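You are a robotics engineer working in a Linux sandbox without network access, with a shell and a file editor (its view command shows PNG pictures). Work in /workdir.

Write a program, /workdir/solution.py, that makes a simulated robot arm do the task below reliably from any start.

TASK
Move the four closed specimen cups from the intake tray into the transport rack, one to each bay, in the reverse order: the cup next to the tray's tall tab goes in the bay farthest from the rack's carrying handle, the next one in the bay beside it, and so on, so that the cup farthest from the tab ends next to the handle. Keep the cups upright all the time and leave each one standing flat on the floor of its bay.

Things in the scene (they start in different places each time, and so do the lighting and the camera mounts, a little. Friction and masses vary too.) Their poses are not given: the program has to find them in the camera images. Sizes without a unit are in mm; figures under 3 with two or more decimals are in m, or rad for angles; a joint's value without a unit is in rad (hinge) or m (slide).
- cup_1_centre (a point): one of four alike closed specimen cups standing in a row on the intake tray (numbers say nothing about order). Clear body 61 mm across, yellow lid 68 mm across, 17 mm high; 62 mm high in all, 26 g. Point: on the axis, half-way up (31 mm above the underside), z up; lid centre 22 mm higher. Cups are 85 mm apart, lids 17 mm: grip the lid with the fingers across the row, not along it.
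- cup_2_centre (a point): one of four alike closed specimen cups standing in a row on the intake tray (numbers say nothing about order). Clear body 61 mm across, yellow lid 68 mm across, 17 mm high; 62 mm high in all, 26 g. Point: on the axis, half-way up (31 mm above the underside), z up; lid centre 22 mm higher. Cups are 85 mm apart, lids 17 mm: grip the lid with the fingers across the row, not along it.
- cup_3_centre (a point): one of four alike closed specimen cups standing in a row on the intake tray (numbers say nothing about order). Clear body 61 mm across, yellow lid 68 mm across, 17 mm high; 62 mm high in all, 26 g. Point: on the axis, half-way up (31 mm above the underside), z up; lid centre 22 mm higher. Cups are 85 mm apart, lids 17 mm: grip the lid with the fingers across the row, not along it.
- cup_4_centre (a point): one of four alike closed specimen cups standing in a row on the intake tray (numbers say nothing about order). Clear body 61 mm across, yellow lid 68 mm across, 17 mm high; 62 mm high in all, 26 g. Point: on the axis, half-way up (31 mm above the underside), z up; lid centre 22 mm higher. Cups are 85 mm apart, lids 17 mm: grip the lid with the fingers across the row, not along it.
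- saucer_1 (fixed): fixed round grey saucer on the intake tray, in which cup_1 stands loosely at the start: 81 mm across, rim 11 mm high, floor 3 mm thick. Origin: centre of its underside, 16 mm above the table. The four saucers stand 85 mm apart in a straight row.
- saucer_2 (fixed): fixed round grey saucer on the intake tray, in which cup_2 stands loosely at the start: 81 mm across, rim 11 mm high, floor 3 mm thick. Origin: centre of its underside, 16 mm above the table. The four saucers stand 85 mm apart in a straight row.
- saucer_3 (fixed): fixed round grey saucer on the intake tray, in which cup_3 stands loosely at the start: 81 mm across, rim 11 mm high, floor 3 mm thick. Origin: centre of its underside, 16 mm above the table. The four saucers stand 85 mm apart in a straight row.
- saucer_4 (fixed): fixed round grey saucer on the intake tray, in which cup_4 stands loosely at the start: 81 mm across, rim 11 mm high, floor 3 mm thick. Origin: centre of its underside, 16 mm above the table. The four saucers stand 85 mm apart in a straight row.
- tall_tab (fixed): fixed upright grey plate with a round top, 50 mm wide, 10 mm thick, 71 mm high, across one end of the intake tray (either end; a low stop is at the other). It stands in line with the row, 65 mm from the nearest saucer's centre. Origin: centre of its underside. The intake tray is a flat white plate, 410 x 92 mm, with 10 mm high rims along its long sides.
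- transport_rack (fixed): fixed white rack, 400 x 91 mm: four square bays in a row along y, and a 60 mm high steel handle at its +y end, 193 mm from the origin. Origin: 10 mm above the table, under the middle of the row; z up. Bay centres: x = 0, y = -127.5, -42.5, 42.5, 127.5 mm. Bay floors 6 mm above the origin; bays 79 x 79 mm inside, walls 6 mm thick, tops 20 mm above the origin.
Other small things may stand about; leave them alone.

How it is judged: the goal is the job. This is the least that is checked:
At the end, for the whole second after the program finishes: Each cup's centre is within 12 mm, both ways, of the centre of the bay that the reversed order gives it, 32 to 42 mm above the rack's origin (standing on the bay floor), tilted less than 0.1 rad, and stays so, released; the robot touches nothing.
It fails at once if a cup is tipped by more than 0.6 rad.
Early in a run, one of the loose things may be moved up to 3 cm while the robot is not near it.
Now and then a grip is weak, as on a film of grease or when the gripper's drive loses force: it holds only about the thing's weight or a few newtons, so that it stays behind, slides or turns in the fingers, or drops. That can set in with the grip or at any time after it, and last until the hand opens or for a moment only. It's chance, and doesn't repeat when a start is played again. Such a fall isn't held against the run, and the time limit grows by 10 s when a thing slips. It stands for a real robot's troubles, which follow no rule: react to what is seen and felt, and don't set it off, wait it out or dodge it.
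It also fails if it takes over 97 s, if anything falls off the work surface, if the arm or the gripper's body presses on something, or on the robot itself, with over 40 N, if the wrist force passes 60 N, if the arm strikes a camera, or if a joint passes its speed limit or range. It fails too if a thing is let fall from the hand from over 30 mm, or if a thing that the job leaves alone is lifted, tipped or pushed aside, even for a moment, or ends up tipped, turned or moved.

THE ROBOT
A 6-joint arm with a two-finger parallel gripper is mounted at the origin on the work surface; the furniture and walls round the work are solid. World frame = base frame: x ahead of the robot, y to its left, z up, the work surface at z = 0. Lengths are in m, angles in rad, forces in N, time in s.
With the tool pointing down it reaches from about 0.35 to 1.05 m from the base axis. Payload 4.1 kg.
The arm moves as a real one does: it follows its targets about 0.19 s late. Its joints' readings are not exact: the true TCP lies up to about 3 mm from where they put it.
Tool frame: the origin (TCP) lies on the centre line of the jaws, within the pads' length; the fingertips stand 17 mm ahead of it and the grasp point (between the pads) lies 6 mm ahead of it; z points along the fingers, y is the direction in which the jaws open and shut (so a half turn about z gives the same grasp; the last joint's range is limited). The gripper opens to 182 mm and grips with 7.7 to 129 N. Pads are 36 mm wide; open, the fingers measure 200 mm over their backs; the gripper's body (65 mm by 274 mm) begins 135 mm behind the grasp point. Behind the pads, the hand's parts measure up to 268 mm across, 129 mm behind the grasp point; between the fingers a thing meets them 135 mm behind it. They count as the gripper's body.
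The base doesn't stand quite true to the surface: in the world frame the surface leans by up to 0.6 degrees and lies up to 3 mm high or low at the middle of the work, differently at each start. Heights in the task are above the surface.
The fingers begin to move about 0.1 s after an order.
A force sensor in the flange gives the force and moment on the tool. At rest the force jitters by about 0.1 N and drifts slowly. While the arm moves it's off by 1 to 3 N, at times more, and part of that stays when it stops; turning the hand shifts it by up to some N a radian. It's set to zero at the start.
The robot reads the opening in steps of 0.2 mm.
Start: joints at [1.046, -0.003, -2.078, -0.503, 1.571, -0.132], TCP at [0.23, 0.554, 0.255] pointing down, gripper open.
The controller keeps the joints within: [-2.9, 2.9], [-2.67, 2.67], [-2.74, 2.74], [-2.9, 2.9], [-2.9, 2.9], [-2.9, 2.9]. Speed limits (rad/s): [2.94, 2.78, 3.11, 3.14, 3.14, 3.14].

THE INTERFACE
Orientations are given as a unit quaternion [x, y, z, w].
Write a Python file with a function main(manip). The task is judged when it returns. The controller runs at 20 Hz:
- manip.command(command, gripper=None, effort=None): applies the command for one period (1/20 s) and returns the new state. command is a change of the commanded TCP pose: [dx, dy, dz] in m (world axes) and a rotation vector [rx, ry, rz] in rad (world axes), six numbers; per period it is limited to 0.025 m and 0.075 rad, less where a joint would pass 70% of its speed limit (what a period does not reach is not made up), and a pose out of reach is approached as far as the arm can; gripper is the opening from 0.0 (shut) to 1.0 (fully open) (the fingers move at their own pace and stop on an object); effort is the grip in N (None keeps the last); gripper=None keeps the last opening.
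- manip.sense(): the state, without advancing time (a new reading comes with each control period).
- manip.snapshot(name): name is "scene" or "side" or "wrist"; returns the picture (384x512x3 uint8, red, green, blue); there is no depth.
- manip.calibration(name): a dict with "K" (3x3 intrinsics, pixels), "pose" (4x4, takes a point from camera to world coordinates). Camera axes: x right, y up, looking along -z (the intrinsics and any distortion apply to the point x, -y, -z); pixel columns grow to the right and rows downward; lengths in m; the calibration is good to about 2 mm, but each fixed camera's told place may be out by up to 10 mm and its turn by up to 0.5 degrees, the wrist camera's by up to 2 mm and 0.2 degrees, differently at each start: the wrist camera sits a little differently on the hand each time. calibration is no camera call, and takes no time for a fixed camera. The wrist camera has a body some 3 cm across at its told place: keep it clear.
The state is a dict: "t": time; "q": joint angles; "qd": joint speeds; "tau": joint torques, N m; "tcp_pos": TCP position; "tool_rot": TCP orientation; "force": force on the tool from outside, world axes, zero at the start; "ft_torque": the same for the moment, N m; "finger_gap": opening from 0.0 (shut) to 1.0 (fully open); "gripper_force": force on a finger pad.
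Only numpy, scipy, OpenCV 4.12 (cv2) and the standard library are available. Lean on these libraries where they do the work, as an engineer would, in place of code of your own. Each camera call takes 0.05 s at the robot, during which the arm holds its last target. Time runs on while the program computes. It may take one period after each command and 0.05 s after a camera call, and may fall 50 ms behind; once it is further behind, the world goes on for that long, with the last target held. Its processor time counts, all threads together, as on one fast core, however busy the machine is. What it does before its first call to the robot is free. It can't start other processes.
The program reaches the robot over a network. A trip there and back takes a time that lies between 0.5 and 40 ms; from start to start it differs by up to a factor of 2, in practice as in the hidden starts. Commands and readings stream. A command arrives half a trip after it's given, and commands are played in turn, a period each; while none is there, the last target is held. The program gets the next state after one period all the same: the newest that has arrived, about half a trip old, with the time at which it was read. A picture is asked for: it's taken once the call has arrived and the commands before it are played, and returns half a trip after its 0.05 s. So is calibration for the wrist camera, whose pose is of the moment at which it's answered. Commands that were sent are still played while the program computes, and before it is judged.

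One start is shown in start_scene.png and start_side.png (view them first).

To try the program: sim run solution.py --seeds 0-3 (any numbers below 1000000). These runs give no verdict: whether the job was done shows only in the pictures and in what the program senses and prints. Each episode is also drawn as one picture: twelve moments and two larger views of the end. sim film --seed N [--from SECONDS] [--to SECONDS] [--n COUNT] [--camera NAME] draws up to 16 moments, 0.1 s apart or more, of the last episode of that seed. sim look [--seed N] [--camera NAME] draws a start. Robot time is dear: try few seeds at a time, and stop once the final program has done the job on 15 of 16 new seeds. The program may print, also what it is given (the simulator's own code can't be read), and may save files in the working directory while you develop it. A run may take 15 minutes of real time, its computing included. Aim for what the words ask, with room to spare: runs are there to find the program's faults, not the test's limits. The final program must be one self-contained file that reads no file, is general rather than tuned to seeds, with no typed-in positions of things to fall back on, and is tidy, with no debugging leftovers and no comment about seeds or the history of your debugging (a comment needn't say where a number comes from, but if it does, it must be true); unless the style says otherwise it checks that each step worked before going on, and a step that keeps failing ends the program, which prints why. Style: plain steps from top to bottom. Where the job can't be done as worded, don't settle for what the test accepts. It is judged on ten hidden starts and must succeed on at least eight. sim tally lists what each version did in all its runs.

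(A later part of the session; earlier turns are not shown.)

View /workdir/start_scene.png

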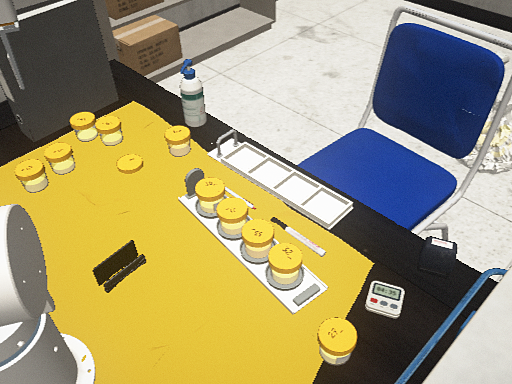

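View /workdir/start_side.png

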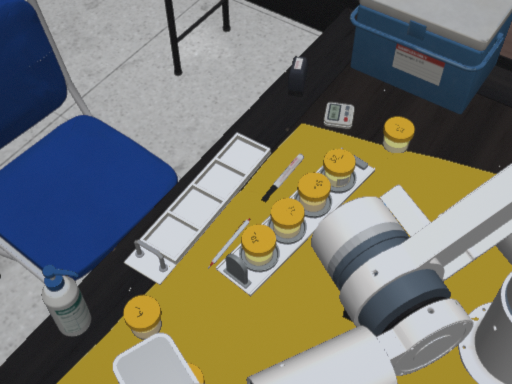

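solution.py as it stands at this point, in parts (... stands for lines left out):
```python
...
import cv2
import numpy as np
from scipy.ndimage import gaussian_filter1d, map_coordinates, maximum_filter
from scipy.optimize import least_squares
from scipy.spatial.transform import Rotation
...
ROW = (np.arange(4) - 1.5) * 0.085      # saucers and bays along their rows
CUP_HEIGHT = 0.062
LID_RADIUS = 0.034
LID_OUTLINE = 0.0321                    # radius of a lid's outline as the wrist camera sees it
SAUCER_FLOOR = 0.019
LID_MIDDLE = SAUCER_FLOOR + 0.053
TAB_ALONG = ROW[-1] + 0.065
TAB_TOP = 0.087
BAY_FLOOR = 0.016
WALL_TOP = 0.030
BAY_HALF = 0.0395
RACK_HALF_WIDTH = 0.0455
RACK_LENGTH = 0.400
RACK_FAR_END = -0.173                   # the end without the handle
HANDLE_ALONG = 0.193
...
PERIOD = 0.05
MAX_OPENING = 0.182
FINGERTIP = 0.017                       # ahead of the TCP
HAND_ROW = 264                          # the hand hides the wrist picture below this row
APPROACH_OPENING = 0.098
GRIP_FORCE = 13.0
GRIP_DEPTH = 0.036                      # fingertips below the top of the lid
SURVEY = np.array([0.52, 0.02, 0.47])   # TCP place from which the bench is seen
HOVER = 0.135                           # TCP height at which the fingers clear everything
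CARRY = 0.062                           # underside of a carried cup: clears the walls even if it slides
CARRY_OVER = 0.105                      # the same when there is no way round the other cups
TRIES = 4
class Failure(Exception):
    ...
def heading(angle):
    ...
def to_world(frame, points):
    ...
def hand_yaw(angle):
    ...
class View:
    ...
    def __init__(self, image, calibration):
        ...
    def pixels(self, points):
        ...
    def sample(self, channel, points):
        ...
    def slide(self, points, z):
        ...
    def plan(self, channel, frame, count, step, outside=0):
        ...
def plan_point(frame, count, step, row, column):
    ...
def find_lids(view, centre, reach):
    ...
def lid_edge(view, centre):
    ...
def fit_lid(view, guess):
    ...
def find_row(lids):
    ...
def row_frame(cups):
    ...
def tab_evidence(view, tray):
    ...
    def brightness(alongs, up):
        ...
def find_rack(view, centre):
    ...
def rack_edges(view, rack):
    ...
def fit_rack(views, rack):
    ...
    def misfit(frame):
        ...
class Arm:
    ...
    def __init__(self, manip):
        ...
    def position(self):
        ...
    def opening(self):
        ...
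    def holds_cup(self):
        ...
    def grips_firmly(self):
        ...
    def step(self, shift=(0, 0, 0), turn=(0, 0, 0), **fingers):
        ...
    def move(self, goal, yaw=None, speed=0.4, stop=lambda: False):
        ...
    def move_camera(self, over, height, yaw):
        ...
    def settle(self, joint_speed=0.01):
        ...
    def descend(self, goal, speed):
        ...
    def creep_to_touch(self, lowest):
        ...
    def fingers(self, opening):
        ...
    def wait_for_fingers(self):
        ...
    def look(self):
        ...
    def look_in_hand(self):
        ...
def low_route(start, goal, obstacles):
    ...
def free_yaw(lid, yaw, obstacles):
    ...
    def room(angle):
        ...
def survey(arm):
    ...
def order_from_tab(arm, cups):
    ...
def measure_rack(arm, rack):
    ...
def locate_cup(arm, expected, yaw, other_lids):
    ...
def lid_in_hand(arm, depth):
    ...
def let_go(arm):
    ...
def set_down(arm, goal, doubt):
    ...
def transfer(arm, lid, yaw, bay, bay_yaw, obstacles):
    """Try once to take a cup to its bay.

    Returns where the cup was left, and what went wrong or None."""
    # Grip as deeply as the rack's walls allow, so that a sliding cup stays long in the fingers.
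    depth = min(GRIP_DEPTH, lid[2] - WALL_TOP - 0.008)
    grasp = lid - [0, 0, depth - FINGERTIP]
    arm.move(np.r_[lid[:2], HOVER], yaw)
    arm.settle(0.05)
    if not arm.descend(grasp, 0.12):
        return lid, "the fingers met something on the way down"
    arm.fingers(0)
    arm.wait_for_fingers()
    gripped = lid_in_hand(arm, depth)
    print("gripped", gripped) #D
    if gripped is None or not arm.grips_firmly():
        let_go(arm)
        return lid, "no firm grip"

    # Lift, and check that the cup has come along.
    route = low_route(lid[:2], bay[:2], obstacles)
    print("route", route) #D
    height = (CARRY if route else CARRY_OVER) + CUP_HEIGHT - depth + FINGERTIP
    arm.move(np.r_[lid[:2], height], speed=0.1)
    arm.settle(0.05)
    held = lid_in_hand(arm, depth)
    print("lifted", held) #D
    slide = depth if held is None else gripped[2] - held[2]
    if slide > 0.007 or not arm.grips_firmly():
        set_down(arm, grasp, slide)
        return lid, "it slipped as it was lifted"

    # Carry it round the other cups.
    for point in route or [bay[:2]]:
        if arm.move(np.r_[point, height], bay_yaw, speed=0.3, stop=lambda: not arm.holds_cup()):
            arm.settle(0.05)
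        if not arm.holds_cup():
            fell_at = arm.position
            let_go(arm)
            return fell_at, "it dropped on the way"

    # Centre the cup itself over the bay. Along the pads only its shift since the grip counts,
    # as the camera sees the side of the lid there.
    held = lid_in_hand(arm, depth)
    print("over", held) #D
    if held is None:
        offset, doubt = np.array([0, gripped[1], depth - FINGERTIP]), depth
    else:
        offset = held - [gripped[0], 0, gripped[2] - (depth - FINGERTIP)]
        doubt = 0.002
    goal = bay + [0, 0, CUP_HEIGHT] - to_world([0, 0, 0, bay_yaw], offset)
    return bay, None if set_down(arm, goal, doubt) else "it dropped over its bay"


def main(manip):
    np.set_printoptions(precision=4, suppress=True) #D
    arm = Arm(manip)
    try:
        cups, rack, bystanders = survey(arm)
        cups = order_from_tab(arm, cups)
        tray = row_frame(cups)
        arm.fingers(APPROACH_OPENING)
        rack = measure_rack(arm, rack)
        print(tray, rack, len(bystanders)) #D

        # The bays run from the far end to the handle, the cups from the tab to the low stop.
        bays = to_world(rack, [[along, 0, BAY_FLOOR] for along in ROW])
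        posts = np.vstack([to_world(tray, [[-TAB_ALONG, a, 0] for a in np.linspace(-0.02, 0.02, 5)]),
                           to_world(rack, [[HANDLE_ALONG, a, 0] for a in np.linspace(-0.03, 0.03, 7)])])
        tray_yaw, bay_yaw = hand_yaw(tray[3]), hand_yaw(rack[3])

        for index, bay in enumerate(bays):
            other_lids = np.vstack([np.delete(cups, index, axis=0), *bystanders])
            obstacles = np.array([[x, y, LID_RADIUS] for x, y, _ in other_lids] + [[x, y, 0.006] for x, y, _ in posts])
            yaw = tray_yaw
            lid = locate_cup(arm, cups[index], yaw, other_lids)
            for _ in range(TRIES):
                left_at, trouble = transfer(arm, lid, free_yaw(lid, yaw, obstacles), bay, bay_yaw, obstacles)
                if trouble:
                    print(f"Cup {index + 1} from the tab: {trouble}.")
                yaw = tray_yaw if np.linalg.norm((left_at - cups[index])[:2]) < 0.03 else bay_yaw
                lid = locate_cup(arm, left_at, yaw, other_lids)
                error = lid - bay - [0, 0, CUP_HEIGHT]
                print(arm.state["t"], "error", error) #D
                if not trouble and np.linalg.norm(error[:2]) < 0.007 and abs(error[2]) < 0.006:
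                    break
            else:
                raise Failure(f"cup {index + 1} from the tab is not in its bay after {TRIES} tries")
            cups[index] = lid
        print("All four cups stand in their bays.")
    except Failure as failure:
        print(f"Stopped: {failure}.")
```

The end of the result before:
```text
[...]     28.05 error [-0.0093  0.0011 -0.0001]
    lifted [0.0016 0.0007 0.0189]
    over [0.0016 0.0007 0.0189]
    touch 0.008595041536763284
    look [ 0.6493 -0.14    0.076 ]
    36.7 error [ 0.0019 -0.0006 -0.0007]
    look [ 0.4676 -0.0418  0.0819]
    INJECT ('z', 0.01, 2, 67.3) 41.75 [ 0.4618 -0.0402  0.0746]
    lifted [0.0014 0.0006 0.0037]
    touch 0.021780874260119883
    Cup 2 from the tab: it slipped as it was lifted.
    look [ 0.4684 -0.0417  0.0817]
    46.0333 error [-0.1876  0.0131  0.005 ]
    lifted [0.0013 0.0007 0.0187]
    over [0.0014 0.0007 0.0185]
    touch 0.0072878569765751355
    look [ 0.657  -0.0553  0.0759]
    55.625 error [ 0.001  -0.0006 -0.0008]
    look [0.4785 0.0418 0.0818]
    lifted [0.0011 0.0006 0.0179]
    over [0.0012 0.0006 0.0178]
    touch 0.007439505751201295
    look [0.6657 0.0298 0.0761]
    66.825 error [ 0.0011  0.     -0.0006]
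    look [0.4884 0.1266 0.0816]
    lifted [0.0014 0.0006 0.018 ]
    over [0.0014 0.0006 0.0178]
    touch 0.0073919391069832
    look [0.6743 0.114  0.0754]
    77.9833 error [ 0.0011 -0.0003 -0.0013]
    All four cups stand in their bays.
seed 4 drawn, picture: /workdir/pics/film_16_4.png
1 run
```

```bash
cd /workdir; python3 -c "
import pickle,numpy as np,cv2
np.set_printoptions(precision=4, suppress=True)
pics,log=pickle.load(open('d/r_daa6a.pkl','rb'))
for a,k,s in log:
    if 21.5<s['t']<27.6: print(round(s['t'],2),s['tcp_pos'],s['force'].round(1),round(s['finger_gap']*182,1),round(s['gripper_force'],1),k)
I=[p[1][:270,:,::-1] for p in pics if 18<p[3]['t']<37][:8]
cv2.imwrite('m.png',np.vstack([np.hstack(I[:4]),np.hstack(I[4:])]))
"
```

View /workdir/m.png

```text
21.52 [ 0.6396 -0.1352  0.0583] [0.8 0.2 0.5] 98.0 0.0 {}
21.57 [ 0.6398 -0.1352  0.0584] [0.7 0.3 0.5] 98.0 0.0 {}
21.62 [ 0.6398 -0.1353  0.0584] [0.8 0.3 0.3] 98.0 0.0 {'gripper': 0.0, 'effort': 13.0}
21.67 [ 0.6399 -0.1353  0.0584] [0.5 0.2 0.7] 98.0 0.0 {}
21.72 [ 0.6399 -0.1353  0.0585] [0.8 0.6 0.2] 96.2 0.0 {}
21.77 [ 0.6399 -0.1353  0.0585] [1.  0.5 0.5] 87.9 0.0 {}
21.82 [ 0.6399 -0.1353  0.0585] [0.9 0.3 0.7] 77.0 0.0 {}
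21.87 [ 0.6399 -0.1353  0.0585] [1.3 0.3 0.2] 64.9 8.9 {}
21.92 [ 0.6399 -0.1353  0.0585] [0.9 0.4 0.5] 64.4 20.8 {}
21.97 [ 0.6399 -0.1353  0.0584] [-0.9  1.8  8.3] 64.4 20.4 {}
22.09 [ 0.6401 -0.1353  0.0584] [-0.6  1.4  7.7] 64.4 20.5 {}
22.14 [ 0.6401 -0.1353  0.0584] [-0.8  1.9  8.2] 64.4 20.5 {}
22.19 [ 0.6401 -0.1353  0.0584] [-0.9  1.7  8.2] 64.4 20.5 {}
22.24 [ 0.6401 -0.1353  0.0584] [-1.   1.9  8.1] 64.4 20.5 {}
22.29 [ 0.6401 -0.1353  0.0584] [-0.9  1.6  8.2] 64.4 20.5 {}
22.34 [ 0.6401 -0.1353  0.0584] [-1.   1.6  8. ] 64.4 20.5 {}
22.39 [ 0.64   -0.1353  0.0584] [ 1.1  0.3 -0.1] 64.4 21.0 {}
22.44 [ 0.6394 -0.1351  0.0589] [ 1.2  0.5 -1.3] 64.4 20.9 {}
22.49 [ 0.6383 -0.1347  0.0605] [11.5 -0.8 -4.4] 64.4 22.2 {}
22.54 [ 0.6381 -0.1346  0.064 ] [13.8 -0.7 -5. ] 64.4 21.6 {}
22.59 [ 0.6378 -0.1345  0.068 ] [15.7 -1.9 -5. ] 64.4 21.7 {}
22.64 [ 0.6367 -0.1342  0.0718] [ 0.3  0.7 -1.4] 64.4 20.3 {}
22.69 [ 0.6351 -0.1337  0.0751] [ 1.3 -0.7 -1.5] 64.4 20.9 {}
22.74 [ 0.634  -0.1333  0.0789] [-0.  -0.2 -1.3] 64.4 20.9 {}
22.79 [ 0.6343 -0.1334  0.0837] [ 0.2  0.4 -0.8] 64.4 20.9 {}
22.84 [ 0.6355 -0.1338  0.0891] [ 0.6 -0.3 -0.9] 64.4 20.9 {}
22.89 [ 0.637  -0.1343  0.0944] [ 1.5 -1.   0.5] 64.4 20.9 {}
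22.94 [ 0.6382 -0.1347  0.0987] [ 1.5 -1.1 -0.3] 64.4 20.9 {}
22.99 [ 0.639  -0.135   0.1019] [0.9 0.2 0.4] 64.4 20.9 {}
23.04 [ 0.6394 -0.1351  0.1039] [1.2 0.3 0.9] 64.4 20.9 {}
23.09 [ 0.6395 -0.1351  0.1048] [ 0.8 -0.5  0.7] 64.4 20.9 {}
23.23 [ 0.6391 -0.135   0.1049] [ 1.  -0.6  0.2] 64.4 20.9 {}
23.27 [ 0.639  -0.135   0.1048] [ 0.8 -0.6  0.2] 64.4 20.9 {}
23.32 [ 0.6391 -0.135   0.1049] [ 0.6 -0.3  0.2] 64.4 20.9 {}
23.38 [ 0.6392 -0.135   0.105 ] [ 0.3 -0.6  0. ] 64.4 20.9 {}
23.43 [ 0.6397 -0.1352  0.1055] [ 0.4 -0.3 -0.1] 64.4 20.9 {}
23.48 [ 0.6411 -0.1357  0.1066] [ 0.2 -0.4 -0.7] 64.4 20.9 {}
23.52 [ 0.6433 -0.1365  0.1084] [ 0.7 -0.  -0.2] 64.4 20.9 {}
23.57 [ 0.6458 -0.1373  0.1096] [ 1.3 -0.9 -0.3] 64.4 20.9 {}
23.62 [ 0.6476 -0.1379  0.1099] [ 0.9 -0.4  0.2] 64.4 20.9 {}
23.68 [ 0.6484 -0.1382  0.1093] [ 0.3 -0.8 -0.3] 64.4 20.9 {}
23.8 [ 0.6481 -0.1381  0.107 ] [ 0.7 -0.8  0.3] 64.4 20.9 {}
23.85 [ 0.6479 -0.138   0.1065] [ 1.1 -0.5  0.1] 64.4 20.9 {}
23.9 [ 0.6479 -0.138   0.1062] [ 1.1 -0.1 -0.2] 64.4 20.9 {}
23.95 [ 0.6478 -0.138   0.106 ] [ 0.6 -0.2  0.4] 64.4 20.9 {}
24.0 [ 0.6477 -0.1379  0.1058] [ 0.6 -0.2  0.5] 64.4 20.9 {}
24.05 [ 0.6476 -0.1379  0.1055] [0.6 0.1 0.2] 64.4 20.9 {}
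24.1 [ 0.6478 -0.138   0.1053] [ 1.1 -0.4  0.5] 64.4 20.9 {}
24.15 [ 0.6479 -0.138   0.1048] [ 0.8 -0.6  1. ] 64.4 20.9 {}
24.2 [ 0.6475 -0.1379  0.1034] [ 1.  -0.3  0.3] 64.4 20.9 {}
24.25 [ 0.6473 -0.1378  0.1016] [ 0.7 -0.1 -0.7] 64.4 20.9 {}
24.3 [ 0.6483 -0.1382  0.1001] [ 1.  -0.   0.3] 64.4 20.9 {}
24.35 [ 0.6495 -0.1386  0.0984] [ 0.9 -0.1 -0.3] 64.4 20.9 {}
24.4 [ 0.6507 -0.139   0.0961] [ 1.3 -0.2  0.3] 64.4 20.9 {}
24.45 [ 0.6518 -0.1394  0.0935] [ 0.8  0.  -0.3] 64.4 20.9 {}
24.5 [ 0.6526 -0.1396  0.0904] [2.  0.  0.1] 64.4 20.9 {}
24.55 [ 0.6524 -0.1395  0.0864] [ 1.8 -0.5  0.4] 64.4 20.9 {}
24.6 [ 0.6514 -0.1392  0.0819] [ 1.1  0.5 -0.6] 64.4 20.9 {}
24.65 [ 0.6503 -0.1388  0.0775] [ 1.3  0.5 -0.1] 64.4 20.9 {}
24.7 [ 0.6494 -0.1386  0.0736] [ 1.3  0.4 -0.1] 64.4 20.9 {}
24.75 [ 0.6489 -0.1384  0.0704] [ 1.6 -0.1 -0.8] 64.4 20.9 {}
24.8 [ 0.6485 -0.1383  0.0678] [ 1.4 -0.1 -0.5] 64.4 20.9 {}
24.85 [ 0.6484 -0.1382  0.0661] [ 1.2 -0.3 -0.2] 64.4 20.9 {}
24.9 [ 0.6483 -0.1382  0.065 ] [ 0.8  0.2 -0.7] 64.4 20.9 {}
24.95 [ 0.6484 -0.1382  0.0644] [ 0.6 -0.2 -0.7] 64.4 20.9 {}
25.0 [ 0.6485 -0.1382  0.0644] [ 0.2 -0.   0.4] 64.4 20.9 {}
25.05 [ 0.6486 -0.1383  0.0645] [ 0.9 -0.2 -0.2] 64.4 20.9 {}
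25.1 [ 0.6487 -0.1383  0.0645] [ 0.8 -0.1 -0. ] 64.4 20.9 {}
25.15 [ 0.6487 -0.1383  0.0645] [ 0.4 -0.2  0.1] 64.4 20.9 {}
25.2 [ 0.6487 -0.1383  0.0645] [ 0.8 -0.3 -0.2] 64.4 20.9 {}
25.25 [ 0.6487 -0.1383  0.0645] [ 0.4 -0.4 -0.5] 64.4 20.9 {}
25.3 [ 0.6488 -0.1383  0.0645] [ 0.6 -0.3 -0.2] 64.4 20.9 {}
25.35 [ 0.6488 -0.1383  0.0641] [ 1.  -0.2 -0. ] 64.4 20.9 {}
25.4 [ 0.6487 -0.1383  0.0635] [ 0.8 -0.4 -0.3] 64.4 20.9 {}
25.45 [ 0.6486 -0.1382  0.0629] [ 0.6 -0.1 -0.2] 64.4 20.9 {}
25.5 [ 0.6485 -0.1382  0.0622] [ 1.  -0.8 -0.4] 64.4 20.9 {}
25.55 [ 0.6484 -0.1382  0.0616] [ 1.1 -0.6  0.1] 64.4 20.9 {}
25.6 [ 0.6484 -0.1382  0.061 ] [ 0.9 -0.2  0.2] 64.4 20.9 {}
25.65 [ 0.6484 -0.1382  0.0605] [ 1.5 -0.5 -0.2] 64.4 20.9 {}
25.7 [ 0.6484 -0.1382  0.0601] [ 1.8 -0.1  0.1] 64.4 20.9 {}
25.75 [ 0.6484 -0.1382  0.0596] [ 1.3 -0.5  0.2] 64.4 20.9 {}
25.8 [ 0.6484 -0.1382  0.0591] [ 1.2 -0.1  0.3] 64.4 20.9 {}
25.85 [ 0.6484 -0.1382  0.0586] [ 1.7 -0.2  0.6] 64.4 20.9 {}
25.9 [ 0.6486 -0.1383  0.0583] [-0.4  0.9  8.8] 64.4 20.5 {}
25.95 [ 0.649  -0.1384  0.0583] [-2.2  1.5 12.3] 64.4 20.2 {}
26.0 [ 0.6493 -0.1385  0.0582] [-4.   2.4 16.6] 64.4 19.8 {'gripper': 0.5384615384615385, 'effort': 13.0}
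26.05 [ 0.6494 -0.1385  0.0582] [-4.1  2.5 16.6] 64.4 19.9 {}
26.1 [ 0.6492 -0.1385  0.0579] [-0.2  0.3 -1.6] 66.3 0.0 {}
26.15 [ 0.6492 -0.1385  0.0579] [1.3 0.4 0. ] 74.6 0.1 {}
26.2 [ 0.6492 -0.1385  0.058 ] [ 1.2 -0.1  0.4] 85.5 0.1 {}
26.25 [ 0.6492 -0.1385  0.058 ] [1.7 0.2 0.5] 93.6 0.0 {}
26.3 [ 0.6492 -0.1385  0.058 ] [1.8 0.3 0.5] 96.4 0.0 {}
26.35 [ 0.6492 -0.1385  0.058 ] [ 1.3  0.1 -0. ] 97.6 0.0 {}
26.4 [ 0.6492 -0.1385  0.058 ] [ 1.2  0.5 -0.1] 97.8 0.0 {}
26.45 [ 0.6491 -0.1389  0.058 ] [ 0.9  0.2 -0.1] 98.0 0.0 {}
26.5 [ 0.649  -0.1394  0.058 ] [ 0.4 -0.  -0.3] 98.0 0.0 {}
26.55 [ 0.649  -0.1396  0.058 ] [ 0.8 -0.3  0.4] 98.0 0.0 {}
26.6 [ 0.6484 -0.1396  0.0576] [ 0.9 -0.1  0.1] 98.0 0.0 {}
26.65 [ 0.6476 -0.1393  0.057 ] [ 1.1 -0.2 -0.8] 98.0 0.0 {}
26.7 [ 0.6464 -0.1389  0.0572] [ 1.2 -0.1 -1.5] 98.0 0.0 {}
26.75 [ 0.6453 -0.1385  0.0592] [ 1.4 -0.2 -1.7] 98.0 0.0 {}
26.8 [ 0.6442 -0.1382  0.0634] [ 1.8 -0.1 -1.5] 98.0 0.0 {}
26.85 [ 0.643  -0.1378  0.0693] [ 1.1 -0.  -1.3] 98.0 0.0 {}
26.9 [ 0.6417 -0.1375  0.0763] [ 0.2  0.6 -0.6] 98.0 0.0 {}
26.95 [ 0.6412 -0.1376  0.0845] [ 0.2 -0.3 -0.8] 98.0 0.0 {}
27.0 [ 0.6414 -0.1377  0.0935] [ 1.4  0.4 -0.4] 98.0 0.0 {}
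27.05 [ 0.642  -0.1379  0.1025] [0.6 0.1 0.8] 98.0 0.0 {}
27.1 [ 0.6426 -0.1381  0.111 ] [0.7 0.1 0.3] 98.0 0.0 {}
27.15 [ 0.6432 -0.1383  0.1183] [0.9 0.7 1.2] 98.0 0.0 {}
27.2 [ 0.6438 -0.1385  0.1242] [1.1 0.2 0.4] 98.0 0.0 {}
27.25 [ 0.6447 -0.1388  0.1287] [ 1.1 -0.3  1. ] 98.0 0.0 {}
27.3 [ 0.6455 -0.1393  0.1315] [1.1 1.  1. ] 98.0 0.0 {}
27.35 [ 0.646  -0.1411  0.1328] [1.8 1.3 1.4] 98.0 0.0 {}
27.4 [ 0.6462 -0.1445  0.1336] [ 1.   1.6 -0.8] 98.0 0.0 {}
27.45 [ 0.6463 -0.1496  0.1348] [ 1.2  0.3 -0.6] 98.0 0.0 {}
27.5 [ 0.6466 -0.1563  0.1364] [1.8 0.7 0.6] 98.0 0.0 {}
27.55 [ 0.6468 -0.1643  0.1377] [0.8 0.8 1.2] 98.0 0.0 {}
```

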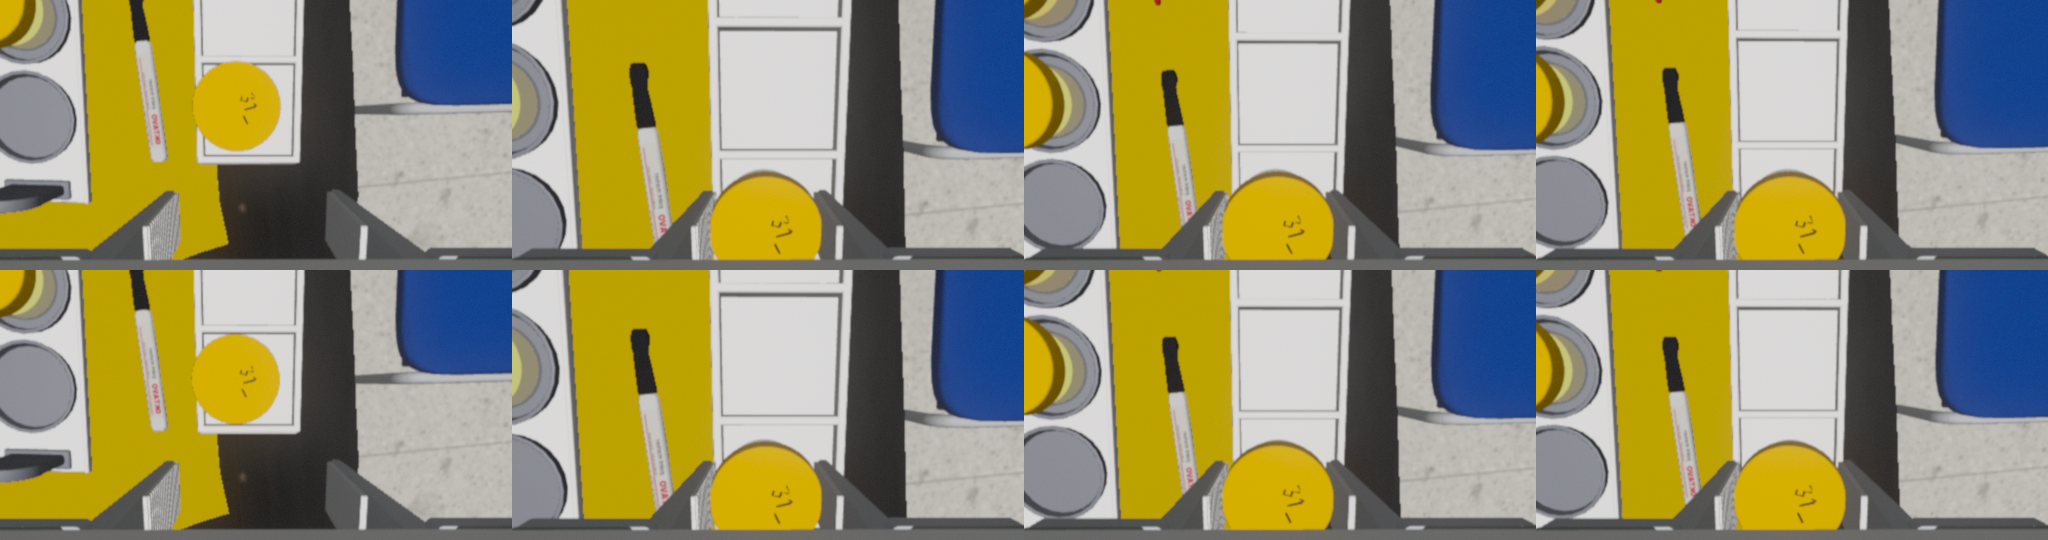

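```bash
cd /workdir; python3 - <<'E'
s=open('solution.py').read()
s=''.join(l for l in s.splitlines(True) if not l.rstrip().endswith('#D'))
def rep(a,b):
    global s
    assert s.count(a)==1,a
    s=s.replace(a,b)
rep('''    arm.fingers(0)
''','''    for opening in (0.072, 0.072, 0.069, 0.066, 0.063, 0):    # meet the lid gently
        arm.fingers(opening)
''')
rep('''        doubt = 0.002
''','''        doubt = 0.002
        if gripped[2] - held[2] > 0.002:
            print(f"The cup has slid {1000 * (gripped[2] - held[2]):.0f} mm in the fingers; allowing for it.")
''')
rep('''                if not trouble and np.linalg.norm(error[:2]) < 0.007 and abs(error[2]) < 0.006:
                    break
''','''                if not trouble:
                    print(f"Cup {index + 1} from the tab: set down {1000 * np.linalg.norm(error[:2]):.1f} mm "
                          f"from the centre of its bay, lid height off by {1000 * error[2]:.1f} mm.")
                    if np.linalg.norm(error[:2]) < 0.007 and abs(error[2]) < 0.006:
                        break
''')
rep('''            obstacles = np.array([[x, y, LID_RADIUS] for x, y, _ in other_lids] + [[x, y, 0.006] for x, y, _ in posts])
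''','''            obstacles = np.array([[x, y, LID_RADIUS] for x, y, _ in other_lids]
                                 + [[x, y, 0.006] for x, y, _ in posts])
''')
rep('''        posts = np.vstack''','''        # The tab and the handle, as rows of thin posts to steer round.
        posts = np.vstack''')
open('solution.py','w').write(s)
E
cat solution.py; sim run solution.py --seeds 100-103
```

```text
"""Move four specimen cups from the intake tray to the transport rack, in reverse order."""
import cv2
import numpy as np
from scipy.ndimage import gaussian_filter1d, map_coordinates, maximum_filter
from scipy.optimize import least_squares
from scipy.spatial.transform import Rotation

# Sizes of the things, in m. Heights are above the table.
ROW = (np.arange(4) - 1.5) * 0.085      # saucers and bays along their rows
CUP_HEIGHT = 0.062
LID_RADIUS = 0.034
LID_OUTLINE = 0.0321                    # radius of a lid's outline as the wrist camera sees it
SAUCER_FLOOR = 0.019
LID_MIDDLE = SAUCER_FLOOR + 0.053
TAB_ALONG = ROW[-1] + 0.065
TAB_TOP = 0.087
BAY_FLOOR = 0.016
WALL_TOP = 0.030
BAY_HALF = 0.0395
RACK_HALF_WIDTH = 0.0455
RACK_LENGTH = 0.400
RACK_FAR_END = -0.173                   # the end without the handle
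HANDLE_ALONG = 0.193

# The robot and how it is used.
PERIOD = 0.05
MAX_OPENING = 0.182
FINGERTIP = 0.017                       # ahead of the TCP
HAND_ROW = 264                          # the hand hides the wrist picture below this row
APPROACH_OPENING = 0.098
GRIP_FORCE = 13.0
GRIP_DEPTH = 0.036                      # fingertips below the top of the lid
SURVEY = np.array([0.52, 0.02, 0.47])   # TCP place from which the bench is seen
HOVER = 0.135                           # TCP height at which the fingers clear everything
CARRY = 0.062                           # underside of a carried cup: clears the walls even if it slides
CARRY_OVER = 0.105                      # the same when there is no way round the other cups
TRIES = 4


class Failure(Exception):
    """A step failed for good."""


def heading(angle):
    return np.array([np.cos(angle), np.sin(angle)])


def to_world(frame, points):
    """Points (along, across, up) in a frame (x, y, z, angle), in world coordinates."""
    return Rotation.from_euler("z", frame[3]).apply(points) + frame[:3]


def hand_yaw(angle):
    """Of the two like grasps across a row, the one that keeps the last joint in range."""
    return (angle + np.pi / 4) % np.pi - np.pi / 4


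# ---------------------------------------------------------------- vision

class View:
    """A wrist picture with its camera geometry."""

    def __init__(self, image, calibration):
        rgb = image[:HAND_ROW].astype(np.float32)
        self.white = rgb.min(axis=2)
        self.yellow = rgb[..., 0] - rgb[..., 2]
        self.eye = calibration["pose"][:3, 3]
        self.matrix = calibration["K"] @ np.diag([1, -1, -1]) @ np.linalg.inv(calibration["pose"])[:3]

    def pixels(self, points):
        h = points @ self.matrix[:, :3].T + self.matrix[:, 3]
        return h[..., :2] / h[..., 2:]

    def sample(self, channel, points):
        """Values of a channel at world points; NaN outside the picture."""
        uv = self.pixels(points)
        return map_coordinates(channel, [uv[..., 1], uv[..., 0]], order=1, cval=np.nan)

    def slide(self, points, z):
        """Move points along their lines of sight to height z."""
        rays = points - self.eye
        return self.eye + rays * ((z - self.eye[2]) / rays[..., 2])[..., None]

    def plan(self, channel, frame, count, step, outside=0):
        """Top view of a square about a frame's origin; columns run along the frame."""
        c, s = step * heading(frame[3])
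        corner = to_world(frame, np.array([-1, -1, 0]) * step * (count - 1) / 2)
        plane = np.array([[c, -s, corner[0]], [s, c, corner[1]], [0, 0, corner[2]], [0, 0, 1]])
        return cv2.warpPerspective(channel, self.matrix @ plane, (count, count),
                                   flags=cv2.INTER_LINEAR | cv2.WARP_INVERSE_MAP, borderValue=outside)


def plan_point(frame, count, step, row, column):
    return to_world(frame, np.array([column - (count - 1) / 2, row - (count - 1) / 2, 0]) * step)


def find_lids(view, centre, reach):
    """Rough centres of lids near a point: discs more yellow than their surround, best first."""
    step = 0.002
    count = int(2 * (reach + 0.045) / step)
    frame = np.r_[centre, 0]
    plan = cv2.GaussianBlur(view.plan(view.yellow, frame, count, step, np.nan), (0, 0), 0.7)
    score = np.zeros_like(plan)
    angles = np.linspace(0, 2 * np.pi, 24, endpoint=False)
    padded = np.pad(plan, 20, constant_values=np.nan)
    for angle in angles:
        inner, outer = (padded[20 + j:20 + j + count, 20 + i:20 + i + count]
                        for i, j in np.rint(np.outer([0.028, 0.038], heading(angle)) / step).astype(int))
        score += (inner > 60) * np.nan_to_num(np.clip((inner - outer) / (0.1 * np.abs(inner) + 1), 0, 1)) / len(angles)
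    score = cv2.GaussianBlur(score, (0, 0), 1.5)
    peaks = np.argwhere((score == maximum_filter(score, 21)) & (score > 0.62))
    peaks = sorted(peaks, key=lambda p: -score[tuple(p)])
    return [plan_point(frame, count, step, *p) for p in peaks]


def lid_edge(view, centre):
    """Points on the edge of a lid: on each spoke, the steepest fall in yellowness."""
    step = 0.0002
    angles = np.linspace(0, 2 * np.pi, 72, endpoint=False)
    spokes = np.c_[heading(angles).T, 0 * angles]
    lines = centre + spokes[:, None] * np.arange(0.024, 0.040, step)[:, None]
    profiles = view.sample(view.yellow, lines)
    slopes = -gaussian_filter1d(profiles, 2.5, axis=1, order=1, mode="nearest") / step
    seen = (profiles[:, 0] > 60) & (slopes.max(axis=1) > 30 * profiles[:, 0])
    return lines[seen, slopes[seen].argmax(axis=1)]


def fit_lid(view, guess):
    """Centre of a level lid's top, its height taken from its size; None if no circle fits."""
    circle = np.r_[guess[:2], LID_OUTLINE]
    for _ in range(2):
        edge = lid_edge(view, np.r_[circle[:2], guess[2]])[:, :2]
        if len(edge) < 20:
            return None
        fit = least_squares(lambda c: np.linalg.norm(edge - c[:2], axis=1) - c[2],
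                            circle, loss="soft_l1", f_scale=0.0004)
        circle = fit.x
    if np.sum(np.abs(fit.fun) < 0.001) < max(20, 0.6 * len(edge)):
        return None
    return view.eye + (np.r_[circle[:2], guess[2]] - view.eye) * LID_OUTLINE / circle[2]


def find_row(lids):
    """The four lids that stand in a straight row at the saucers' pitch, or None."""
    lids = np.reshape(lids, (-1, 3))
    best, least = None, 0.035
    for i, first in enumerate(lids):
        for last in lids[:i]:
            along = (last - first) / np.linalg.norm(last - first)
            places = (first + last) / 2 + np.outer(ROW, along)
            gaps = np.linalg.norm(places[:, None] - lids, axis=2)
            if gaps.min(axis=1).max() < least:
                best, least = lids[gaps.argmin(axis=1)], gaps.min(axis=1).max()
    return best


def row_frame(cups):
    """Frame in the middle of a row of cups, pointing from the first to the last."""
    along = ROW @ cups
    x, y, angle = least_squares(
        lambda f: (f[:2] + np.outer(ROW, heading(f[2])) - cups[:, :2]).ravel(),
        np.r_[cups.mean(axis=0)[:2], np.arctan2(along[1], along[0])], loss="cauchy", f_scale=0.004).x
    return np.array([x, y, 0, angle])


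def tab_evidence(view, tray):
    """Two signs of the tall tab at the forward end of the tray, seen from above its middle.

    Its top shows against the darker bench, and its shaded face hides the white end of the tray."""
    def brightness(alongs, up):
        points = [[TAB_ALONG + along, across, up] for along in alongs for across in np.linspace(-0.012, 0.012, 7)]
        return np.mean(view.sample(view.white, to_world(tray, points)))

    top = brightness(np.linspace(-0.005, 0.005, 5), TAB_TOP - 0.002)
    end = brightness(np.linspace(-0.004, 0.011, 8), SAUCER_FLOOR)
    return np.array([top, -end]) / np.percentile(view.white, 97)


def find_rack(view, centre):
    """Rough frame of the rack, pointing at its handle: a white bar of its size, or None."""
    step, count = 0.004, 190
    length, width = round(RACK_LENGTH / step) | 1, round(2 * RACK_HALF_WIDTH / step) | 1
    level = np.percentile(view.white, 97)
    white = np.clip((view.white / level - 0.3) / 0.4, 0, 1)
    best, frame = 0.6, None
    for angle in np.radians(np.arange(0, 180, 2)):
        search = np.r_[centre[:2], WALL_TOP, angle]
        plan = view.plan(white, search, count, step)
        inside = cv2.boxFilter(plan, -1, (length, width), normalize=False)
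        around = cv2.boxFilter(plan, -1, (length + 4, width + 4), normalize=False) - inside
        score = inside / (length * width) - around / (4 * (length + width + 4))
        _, top, _, (column, row) = cv2.minMaxLoc(score)
        if top > best:
            best, frame = top, np.r_[plan_point(search, count, step, row, column), angle]
    if frame is None:
        return None
    patch = np.array([[along, across, 0] for along in np.linspace(0.158, 0.182, 13)
                      for across in np.linspace(-0.030, 0.030, 21)])
    ends = [frame, frame + [0, 0, 0, np.pi]]
    frame = min(ends, key=lambda end: np.nanmean(view.sample(view.white, to_world(end, patch))))
    return np.r_[to_world(frame, [-RACK_LENGTH / 2 - RACK_FAR_END, 0, -WALL_TOP]), frame[3]]


def rack_edges(view, rack):
    """Edges of the wall tops that show against something darker.

    Returns their places and normals in the rack's frame, and where they were seen."""
    marks = []
    for along in np.linspace(-0.165, 0.165, 34):
        marks += [(along, side * RACK_HALF_WIDTH, 0, side) for side in (-1, 1)]
    eye_along = (view.eye[:2] - rack[:2]) @ heading(rack[3])
    for across in np.linspace(-0.030, 0.030, 9):
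        marks.append((RACK_FAR_END, across, -1, 0))
        for bay in ROW:
            marks += [(bay + side * BAY_HALF, across, -side, 0) for side in (-1, 1)
                      if side * (bay + side * BAY_HALF - eye_along) > 0.05]
    marks = np.array(marks)
    places = np.c_[marks[:, :2], np.full(len(marks), WALL_TOP)]
    normals = np.c_[marks[:, 2:], np.zeros(len(marks))]
    step = 0.0003
    offsets = np.arange(-0.009, 0.009, step)
    lines = to_world(rack, (places[:, None] + normals[:, None] * offsets[:, None]).reshape(-1, 3))
    lines = lines.reshape(len(marks), -1, 3)
    profiles = view.sample(view.white, lines)
    slopes = -gaussian_filter1d(profiles, 1.5, axis=1, order=1, mode="nearest") / step
    seen = slopes.max(axis=1) > 80 * profiles.max(axis=1)
    return places[seen], normals[seen], lines[seen, slopes[seen].argmax(axis=1)]


def fit_rack(views, rack):
    """The rack's frame fitted to the edges of its walls; None if they don't fit."""
    def misfit(frame):
        turn = Rotation.from_euler("z", frame[3])
        return np.concatenate([
            np.sum((view.slide(seen, frame[2] + WALL_TOP) - to_world(frame, places)) * turn.apply(normals), axis=1)
            for view, (places, normals, seen) in zip(views, edges)])

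    for _ in range(2):
        edges = [rack_edges(view, rack) for view in views]
        if min(len(places) for places, _, _ in edges) < 20:
            return None
        fit = least_squares(misfit, rack, loss="soft_l1", f_scale=0.0005)
        rack = fit.x
    crosswise = np.concatenate([normals[:, 0] != 0 for _, normals, _ in edges])
    good = np.abs(fit.fun) < 0.0015
    return rack if good[crosswise].sum() >= 18 and good[~crosswise].sum() >= 40 else None


# ---------------------------------------------------------------- motion

class Arm:
    """The arm with its tool pointing down; keeps track of the commanded pose."""

    def __init__(self, manip):
        self.manip = manip
        self.state = manip.sense()
        self.target = self.position
        self.turn = Rotation.from_quat(self.state["tool_rot"])
        # The wrist camera in the hand's frame: origin at the TCP, x along the tool's x, z up.
        hand = np.eye(4)
        hand[:3, :3], hand[:3, 3] = self.turn.as_matrix() * [1, -1, -1], self.position
        wrist = manip.calibration("wrist")
        self.hand_camera = {"K": wrist["K"], "pose": np.linalg.inv(hand) @ wrist["pose"]}

    @property
    def position(self):
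        return np.array(self.state["tcp_pos"])

    @property
    def opening(self):
        return self.state["finger_gap"] * MAX_OPENING

    def holds_cup(self):
        return 0.058 < self.opening < 0.076

    def grips_firmly(self):
        return self.holds_cup() and self.state["gripper_force"] > GRIP_FORCE / 2

    def step(self, shift=(0, 0, 0), turn=(0, 0, 0), **fingers):
        self.state = self.manip.command(np.r_[shift, turn], **fingers)
        self.target = self.target + shift
        self.turn = Rotation.from_rotvec(turn) * self.turn

    def move(self, goal, yaw=None, speed=0.4, stop=lambda: False):
        """Move in a straight line with a soft start and end; False if stopped on the way."""
        shift, turn = np.asarray(goal) - self.target, np.zeros(3)
        if yaw is not None:
            turn = (Rotation.from_euler("xz", [np.pi, yaw]) * self.turn.inv()).as_rotvec()
        distance = np.linalg.norm(shift)
        duration = max(np.pi / 2 * distance / speed, np.pi / 2 * np.linalg.norm(turn) / 1.3,
                       2.2 * np.sqrt(distance))
        progress = (1 - np.cos(np.linspace(0, np.pi, int(duration / PERIOD) + 2))) / 2
        for share in np.diff(progress):
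            self.step(shift * share, turn * share)
            if stop():
                return False
        return True

    def move_camera(self, over, height, yaw):
        """Bring the wrist camera to rest straight above a point, with the TCP at a height."""
        offset = to_world([0, 0, 0, yaw], self.hand_camera["pose"][:3, 3])
        self.move(np.r_[over[:2] - offset[:2], height], yaw)
        self.settle()

    def settle(self, joint_speed=0.01):
        """Wait until the arm has caught up with its target."""
        for count in range(20):
            self.step()
            if count >= 3 and np.abs(self.state["qd"]).max() < joint_speed:
                break

    def descend(self, goal, speed):
        """Move down to a point; back up and return False on a bump or if the fingers fall shut."""
        start, force, opening = self.target, self.state["force"][2], self.opening
        if self.move(goal, speed=speed,
                     stop=lambda: self.state["force"][2] - force > 8.0 or self.opening < opening - 0.005):
            self.settle()
            return True
        self.step((0, 0, np.clip(self.position[2] - self.target[2] + 0.005, 0, 0.024)))
        self.move(start)
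        self.settle()
        return False

    def creep_to_touch(self, lowest):
        """Lower the held cup slowly until the force rises or a height is reached."""
        force = self.state["force"][2]
        for _ in range(int((self.target[2] - lowest) / 0.0005) + 4):
            if self.state["force"][2] - force > 2.5 or not self.holds_cup():
                self.step((0, 0, 0.002))    # the target is ahead of the arm: take the load off
                break
            self.step((0, 0, max(-0.0005, lowest - self.target[2])))

    def fingers(self, opening):
        self.step(gripper=opening / MAX_OPENING, effort=GRIP_FORCE)

    def wait_for_fingers(self):
        gaps = []
        for _ in range(40):
            self.step()
            gaps.append(self.opening)
            if len(gaps) > 5 and np.ptp(gaps[-3:]) < 0.0005:
                break

    def look(self):
        return View(self.manip.snapshot("wrist"), self.manip.calibration("wrist"))

    def look_in_hand(self):
        view = View(self.manip.snapshot("wrist"), self.hand_camera)
        self.step()     # so that the finger readings are no older than the picture
        return view


def low_route(start, goal, obstacles):
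    """Shortest way with at most one corner on which a cup passes the obstacles, or None.

    Obstacles are upright cylinders (x, y, radius)."""
    middle = (start + goal) / 2
    grid = np.arange(-0.18, 0.181, 0.005)
    corners = np.vstack([middle, middle + np.reshape(np.meshgrid(grid, grid), (2, -1)).T])
    clear, lengths = np.ones(len(corners), bool), np.zeros(len(corners))
    for end in (start, goal):
        legs, towards = (corners - end)[:, None], obstacles[:, :2] - end
        share = np.clip(np.sum(towards * legs, axis=2) / (np.sum(legs ** 2, axis=2) + 1e-12), 0, 1)
        nearest = np.linalg.norm(towards - share[..., None] * legs, axis=2)
        needed = np.minimum(obstacles[:, 2] + LID_RADIUS + 0.009, np.linalg.norm(towards, axis=1) - 0.001)
        clear &= np.all(nearest >= needed, axis=1)
        lengths += np.linalg.norm(corners - end, axis=1)
    if clear[0]:
        return [goal]
    return [corners[clear][lengths[clear].argmin()], goal] if clear.any() else None


def free_yaw(lid, yaw, obstacles):
    """The hand yaw nearest to the given one at which the open fingers fit round a lid."""
    fingers = [[along, side * (APPROACH_OPENING / 2 + out), 0] for along in (-0.018, 0, 0.018)
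               for side in (-1, 1) for out in (0, 0.010)]

    def room(angle):
        points = to_world(np.r_[lid, angle], fingers)[:, None, :2]
        return min(0.008, np.min(np.linalg.norm(points - obstacles[:, :2], axis=2) - obstacles[:, 2]))

    best = max(yaw + np.radians(sorted(range(-90, 90, 10), key=abs)), key=room)
    if room(best) < 0.002:
        raise Failure("there is no room for the fingers round the cup")
    return hand_yaw(best)


# ---------------------------------------------------------------- the steps of the job

def survey(arm):
    """From high up, find the row of cups, the rack and the lids that are to be left alone."""
    for shift in ([0, 0, 0], [0.03, -0.04, 0.06], [-0.03, 0.04, 0.10]):
        arm.move(SURVEY + shift, 0.0)
        arm.settle()
        view = arm.look()
        lids = find_lids(view, np.r_[view.eye[:2], LID_MIDDLE], 0.40)
        cups, rack = find_row(lids), find_rack(view, view.eye)
        if cups is not None and rack is not None:
            return cups, rack, [lid for lid in lids if np.linalg.norm(cups - lid, axis=1).min() > 0.01]
    raise Failure("could not find the row of cups and the rack")


def order_from_tab(arm, cups):
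    """Look along the whole tray and return the cups, the one next to the tall tab first."""
    tray = row_frame(cups)
    for height in (0.34, 0.42, 0.30):
        arm.move_camera(tray, height, (tray[3] % np.pi) - np.pi / 2)
        view = arm.look()
        cups = find_row(find_lids(view, np.r_[tray[:2], LID_MIDDLE], 0.20))
        if cups is None:
            continue
        signs = tab_evidence(view, row_frame(cups[::-1])) - tab_evidence(view, row_frame(cups))
        if signs[0] * signs[1] > 0 and abs(signs.sum()) > 0.2:
            return cups if signs[0] > 0 else cups[::-1]
    raise Failure("could not tell which end of the tray has the tall tab")


def measure_rack(arm, rack):
    """Measure the rack from close by, with the hand turned as it will be for placing."""
    yaw = hand_yaw(rack[3])
    for height in (HOVER + 0.01, HOVER + 0.05):
        views = []
        for along in (0.11, -0.06):
            arm.move_camera(rack[:2] + along * heading(yaw), height, yaw)
            views.append(arm.look())
        fitted = fit_rack(views, rack)
        if fitted is not None:
            return fitted
    raise Failure("the rack's walls do not fit the pictures")


def locate_cup(arm, expected, yaw, other_lids):
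    """Centre of the top of a cup's lid, measured from straight above it.

    If the cup isn't where it is expected, it is sought from higher up."""
    expected = np.r_[expected[:2], LID_MIDDLE]
    for height, reach in [(HOVER, 0.06), (HOVER, 0.06), (0.28, 0.16), (HOVER, 0.06), (0.40, 0.22), (HOVER, 0.06)]:
        arm.move_camera(expected, height, yaw)
        view = arm.look()
        lids = [lid for lid in find_lids(view, expected, reach)
                if np.linalg.norm((other_lids - lid)[:, :2], axis=1).min() > 0.04]
        if not lids:
            continue
        expected = min(lids, key=lambda lid: np.linalg.norm(lid - expected))
        if height == HOVER and np.linalg.norm((expected - view.eye)[:2]) < 0.012:
            lid = fit_lid(view, expected)
            if lid is not None and CUP_HEIGHT - 0.015 < lid[2] < CUP_HEIGHT + WALL_TOP + 0.015:
                return lid
    raise Failure("a cup is lost or no longer upright")


def lid_in_hand(arm, depth):
    """The held lid's top in the hand's frame, wherever it has slid to; None if not seen."""
    view = arm.look_in_hand()
    for slide in np.arange(0, depth, 0.008):
        guess = np.array([0, 0, depth - FINGERTIP - slide])
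        lid = fit_lid(view, guess)
        if lid is not None and np.linalg.norm(lid - guess) < 0.015:
            return lid
    return None


def let_go(arm):
    """Open the fingers and rise. Fingers that have shut over a lid come off it before opening."""
    if arm.opening < 0.045:
        arm.move(arm.target + [0, 0, 0.015])
        arm.settle(0.05)
    arm.fingers(APPROACH_OPENING)
    arm.wait_for_fingers()
    arm.move(np.r_[arm.target[:2], max(HOVER, arm.target[2])], speed=0.2)


def set_down(arm, goal, doubt):
    """Stand the held cup on what is under it and let go; False if it fell out before that.

    The cup should touch with the TCP at the goal, or up to `doubt` higher."""
    arm.move(np.r_[goal[:2], arm.target[2]])
    if arm.holds_cup():
        arm.descend(np.r_[goal[:2], min(goal[2] + doubt + 0.004, arm.target[2])], 0.08)
    arm.creep_to_touch(goal[2] - 0.006)
    held = arm.holds_cup()
    let_go(arm)
    return held


def transfer(arm, lid, yaw, bay, bay_yaw, obstacles):
    """Try once to take a cup to its bay.

    Returns where the cup was left, and what went wrong or None."""
    # Grip as deeply as the rack's walls allow, so that a sliding cup stays long in the fingers.
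    depth = min(GRIP_DEPTH, lid[2] - WALL_TOP - 0.008)
    grasp = lid - [0, 0, depth - FINGERTIP]
    arm.move(np.r_[lid[:2], HOVER], yaw)
    arm.settle(0.05)
    if not arm.descend(grasp, 0.12):
        return lid, "the fingers met something on the way down"
    for opening in (0.072, 0.072, 0.069, 0.066, 0.063, 0):    # meet the lid gently
        arm.fingers(opening)
    arm.wait_for_fingers()
    gripped = lid_in_hand(arm, depth)
    if gripped is None or not arm.grips_firmly():
        let_go(arm)
        return lid, "no firm grip"

    # Lift, and check that the cup has come along.
    route = low_route(lid[:2], bay[:2], obstacles)
    height = (CARRY if route else CARRY_OVER) + CUP_HEIGHT - depth + FINGERTIP
    arm.move(np.r_[lid[:2], height], speed=0.1)
    arm.settle(0.05)
    held = lid_in_hand(arm, depth)
    slide = depth if held is None else gripped[2] - held[2]
    if slide > 0.007 or not arm.grips_firmly():
        set_down(arm, grasp, slide)
        return lid, "it slipped as it was lifted"

    # Carry it round the other cups.
    for point in route or [bay[:2]]:
        if arm.move(np.r_[point, height], bay_yaw, speed=0.3, stop=lambda: not arm.holds_cup()):
            arm.settle(0.05)
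        if not arm.holds_cup():
            fell_at = arm.position
            let_go(arm)
            return fell_at, "it dropped on the way"

    # Centre the cup itself over the bay. Along the pads only its shift since the grip counts,
    # as the camera sees the side of the lid there.
    held = lid_in_hand(arm, depth)
    if held is None:
        offset, doubt = np.array([0, gripped[1], depth - FINGERTIP]), depth
    else:
        offset = held - [gripped[0], 0, gripped[2] - (depth - FINGERTIP)]
        doubt = 0.002
        if gripped[2] - held[2] > 0.002:
            print(f"The cup has slid {1000 * (gripped[2] - held[2]):.0f} mm in the fingers; allowing for it.")
    goal = bay + [0, 0, CUP_HEIGHT] - to_world([0, 0, 0, bay_yaw], offset)
    return bay, None if set_down(arm, goal, doubt) else "it dropped over its bay"


def main(manip):
    arm = Arm(manip)
    try:
        cups, rack, bystanders = survey(arm)
        cups = order_from_tab(arm, cups)
        tray = row_frame(cups)
        arm.fingers(APPROACH_OPENING)
        rack = measure_rack(arm, rack)

        # The bays run from the far end to the handle, the cups from the tab to the low stop.
        bays = to_world(rack, [[along, 0, BAY_FLOOR] for along in ROW])
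        # The tab and the handle, as rows of thin posts to steer round.
        posts = np.vstack([to_world(tray, [[-TAB_ALONG, a, 0] for a in np.linspace(-0.02, 0.02, 5)]),
                           to_world(rack, [[HANDLE_ALONG, a, 0] for a in np.linspace(-0.03, 0.03, 7)])])
        tray_yaw, bay_yaw = hand_yaw(tray[3]), hand_yaw(rack[3])

        for index, bay in enumerate(bays):
            other_lids = np.vstack([np.delete(cups, index, axis=0), *bystanders])
            obstacles = np.array([[x, y, LID_RADIUS] for x, y, _ in other_lids]
                                 + [[x, y, 0.006] for x, y, _ in posts])
            yaw = tray_yaw
            lid = locate_cup(arm, cups[index], yaw, other_lids)
            for _ in range(TRIES):
                left_at, trouble = transfer(arm, lid, free_yaw(lid, yaw, obstacles), bay, bay_yaw, obstacles)
                if trouble:
                    print(f"Cup {index + 1} from the tab: {trouble}.")
                yaw = tray_yaw if np.linalg.norm((left_at - cups[index])[:2]) < 0.03 else bay_yaw
                lid = locate_cup(arm, left_at, yaw, other_lids)
                error = lid - bay - [0, 0, CUP_HEIGHT]
                if not trouble:
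                    print(f"Cup {index + 1} from the tab: set down {1000 * np.linalg.norm(error[:2]):.1f} mm "
                          f"from the centre of its bay, lid height off by {1000 * error[2]:.1f} mm.")
                    if np.linalg.norm(error[:2]) < 0.007 and abs(error[2]) < 0.006:
                        break
            else:
                raise Failure(f"cup {index + 1} from the tab is not in its bay after {TRIES} tries")
            cups[index] = lid
        print("All four cups stand in their bays.")
    except Failure as failure:
        print(f"Stopped: {failure}.")
seed 100: ran (59.57 s, 0.07 s of it while the program computed)
  peaks (forces smoothed over 0.04 s; joint_speed as a share of its limit): {'wrist_N': 17.25, 'joint_speed': 0.38}
  printed:
    Cup 1 from the tab: set down 1.8 mm from the centre of its bay, lid height off by 0.1 mm.
    Cup 2 from the tab: set down 1.7 mm from the centre of its bay, lid height off by 0.3 mm.
    Cup 3 from the tab: set down 1.9 mm from the centre of its bay, lid height off by 0.3 mm.
    Cup 4 from the tab: set down 1.8 mm from the centre of its bay, lid height off by -0.1 mm.
    All four cups stand in their bays.
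seed 101: ran (56.83 s, 0.07 s of it while the program computed)
  peaks (forces smoothed over 0.04 s; joint_speed as a share of its limit): {'wrist_N': 26.85, 'joint_speed': 0.41}
  printed:
    Cup 1 from the tab: set down 1.6 mm from the centre of its bay, lid height off by -1.8 mm.
    Cup 2 from the tab: set down 1.6 mm from the centre of its bay, lid height off by -2.0 mm.
    Cup 3 from the tab: set down 1.6 mm from the centre of its bay, lid height off by -2.6 mm.
    Cup 4 from the tab: set down 1.3 mm from the centre of its bay, lid height off by -2.8 mm.
    All four cups stand in their bays.
seed 102: ran (57.98 s, 0.07 s of it while the program computed)
  peaks (forces smoothed over 0.04 s; joint_speed as a share of its limit): {'wrist_N': 15.54, 'joint_speed': 0.38}
  printed:
    Cup 1 from the tab: set down 0.8 mm from the centre of its bay, lid height off by -3.1 mm.
    Cup 2 from the tab: set down 1.4 mm from the centre of its bay, lid height off by -2.0 mm.
    Cup 3 from the tab: set down 1.3 mm from the centre of its bay, lid height off by -2.2 mm.
    Cup 4 from the tab: set down 1.4 mm from the centre of its bay, lid height off by -1.7 mm.
    All four cups stand in their bays.
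seed 103: ran (58.15 s, 0.07 s of it while the program computed)
  peaks (forces smoothed over 0.04 s; joint_speed as a share of its limit): {'wrist_N': 20.71, 'joint_speed': 0.38}
  printed:
    Cup 1 from the tab: set down 1.7 mm from the centre of its bay, lid height off by -0.2 mm.
    Cup 2 from the tab: set down 1.4 mm from the centre of its bay, lid height off by -0.0 mm.
    Cup 3 from the tab: set down 1.5 mm from the centre of its bay, lid height off by 0.3 mm.
    Cup 4 from the tab: set down 1.3 mm from the centre of its bay, lid height off by 0.3 mm.
    All four cups stand in their bays.
seed 100 drawn, picture: /workdir/pics/film_20_100.png
seed 101 drawn, picture: /workdir/pics/film_20_101.png
seed 102 drawn, picture: /workdir/pics/film_20_102.png
seed 103 drawn, picture: /workdir/pics/film_20_103.png
4 run
```

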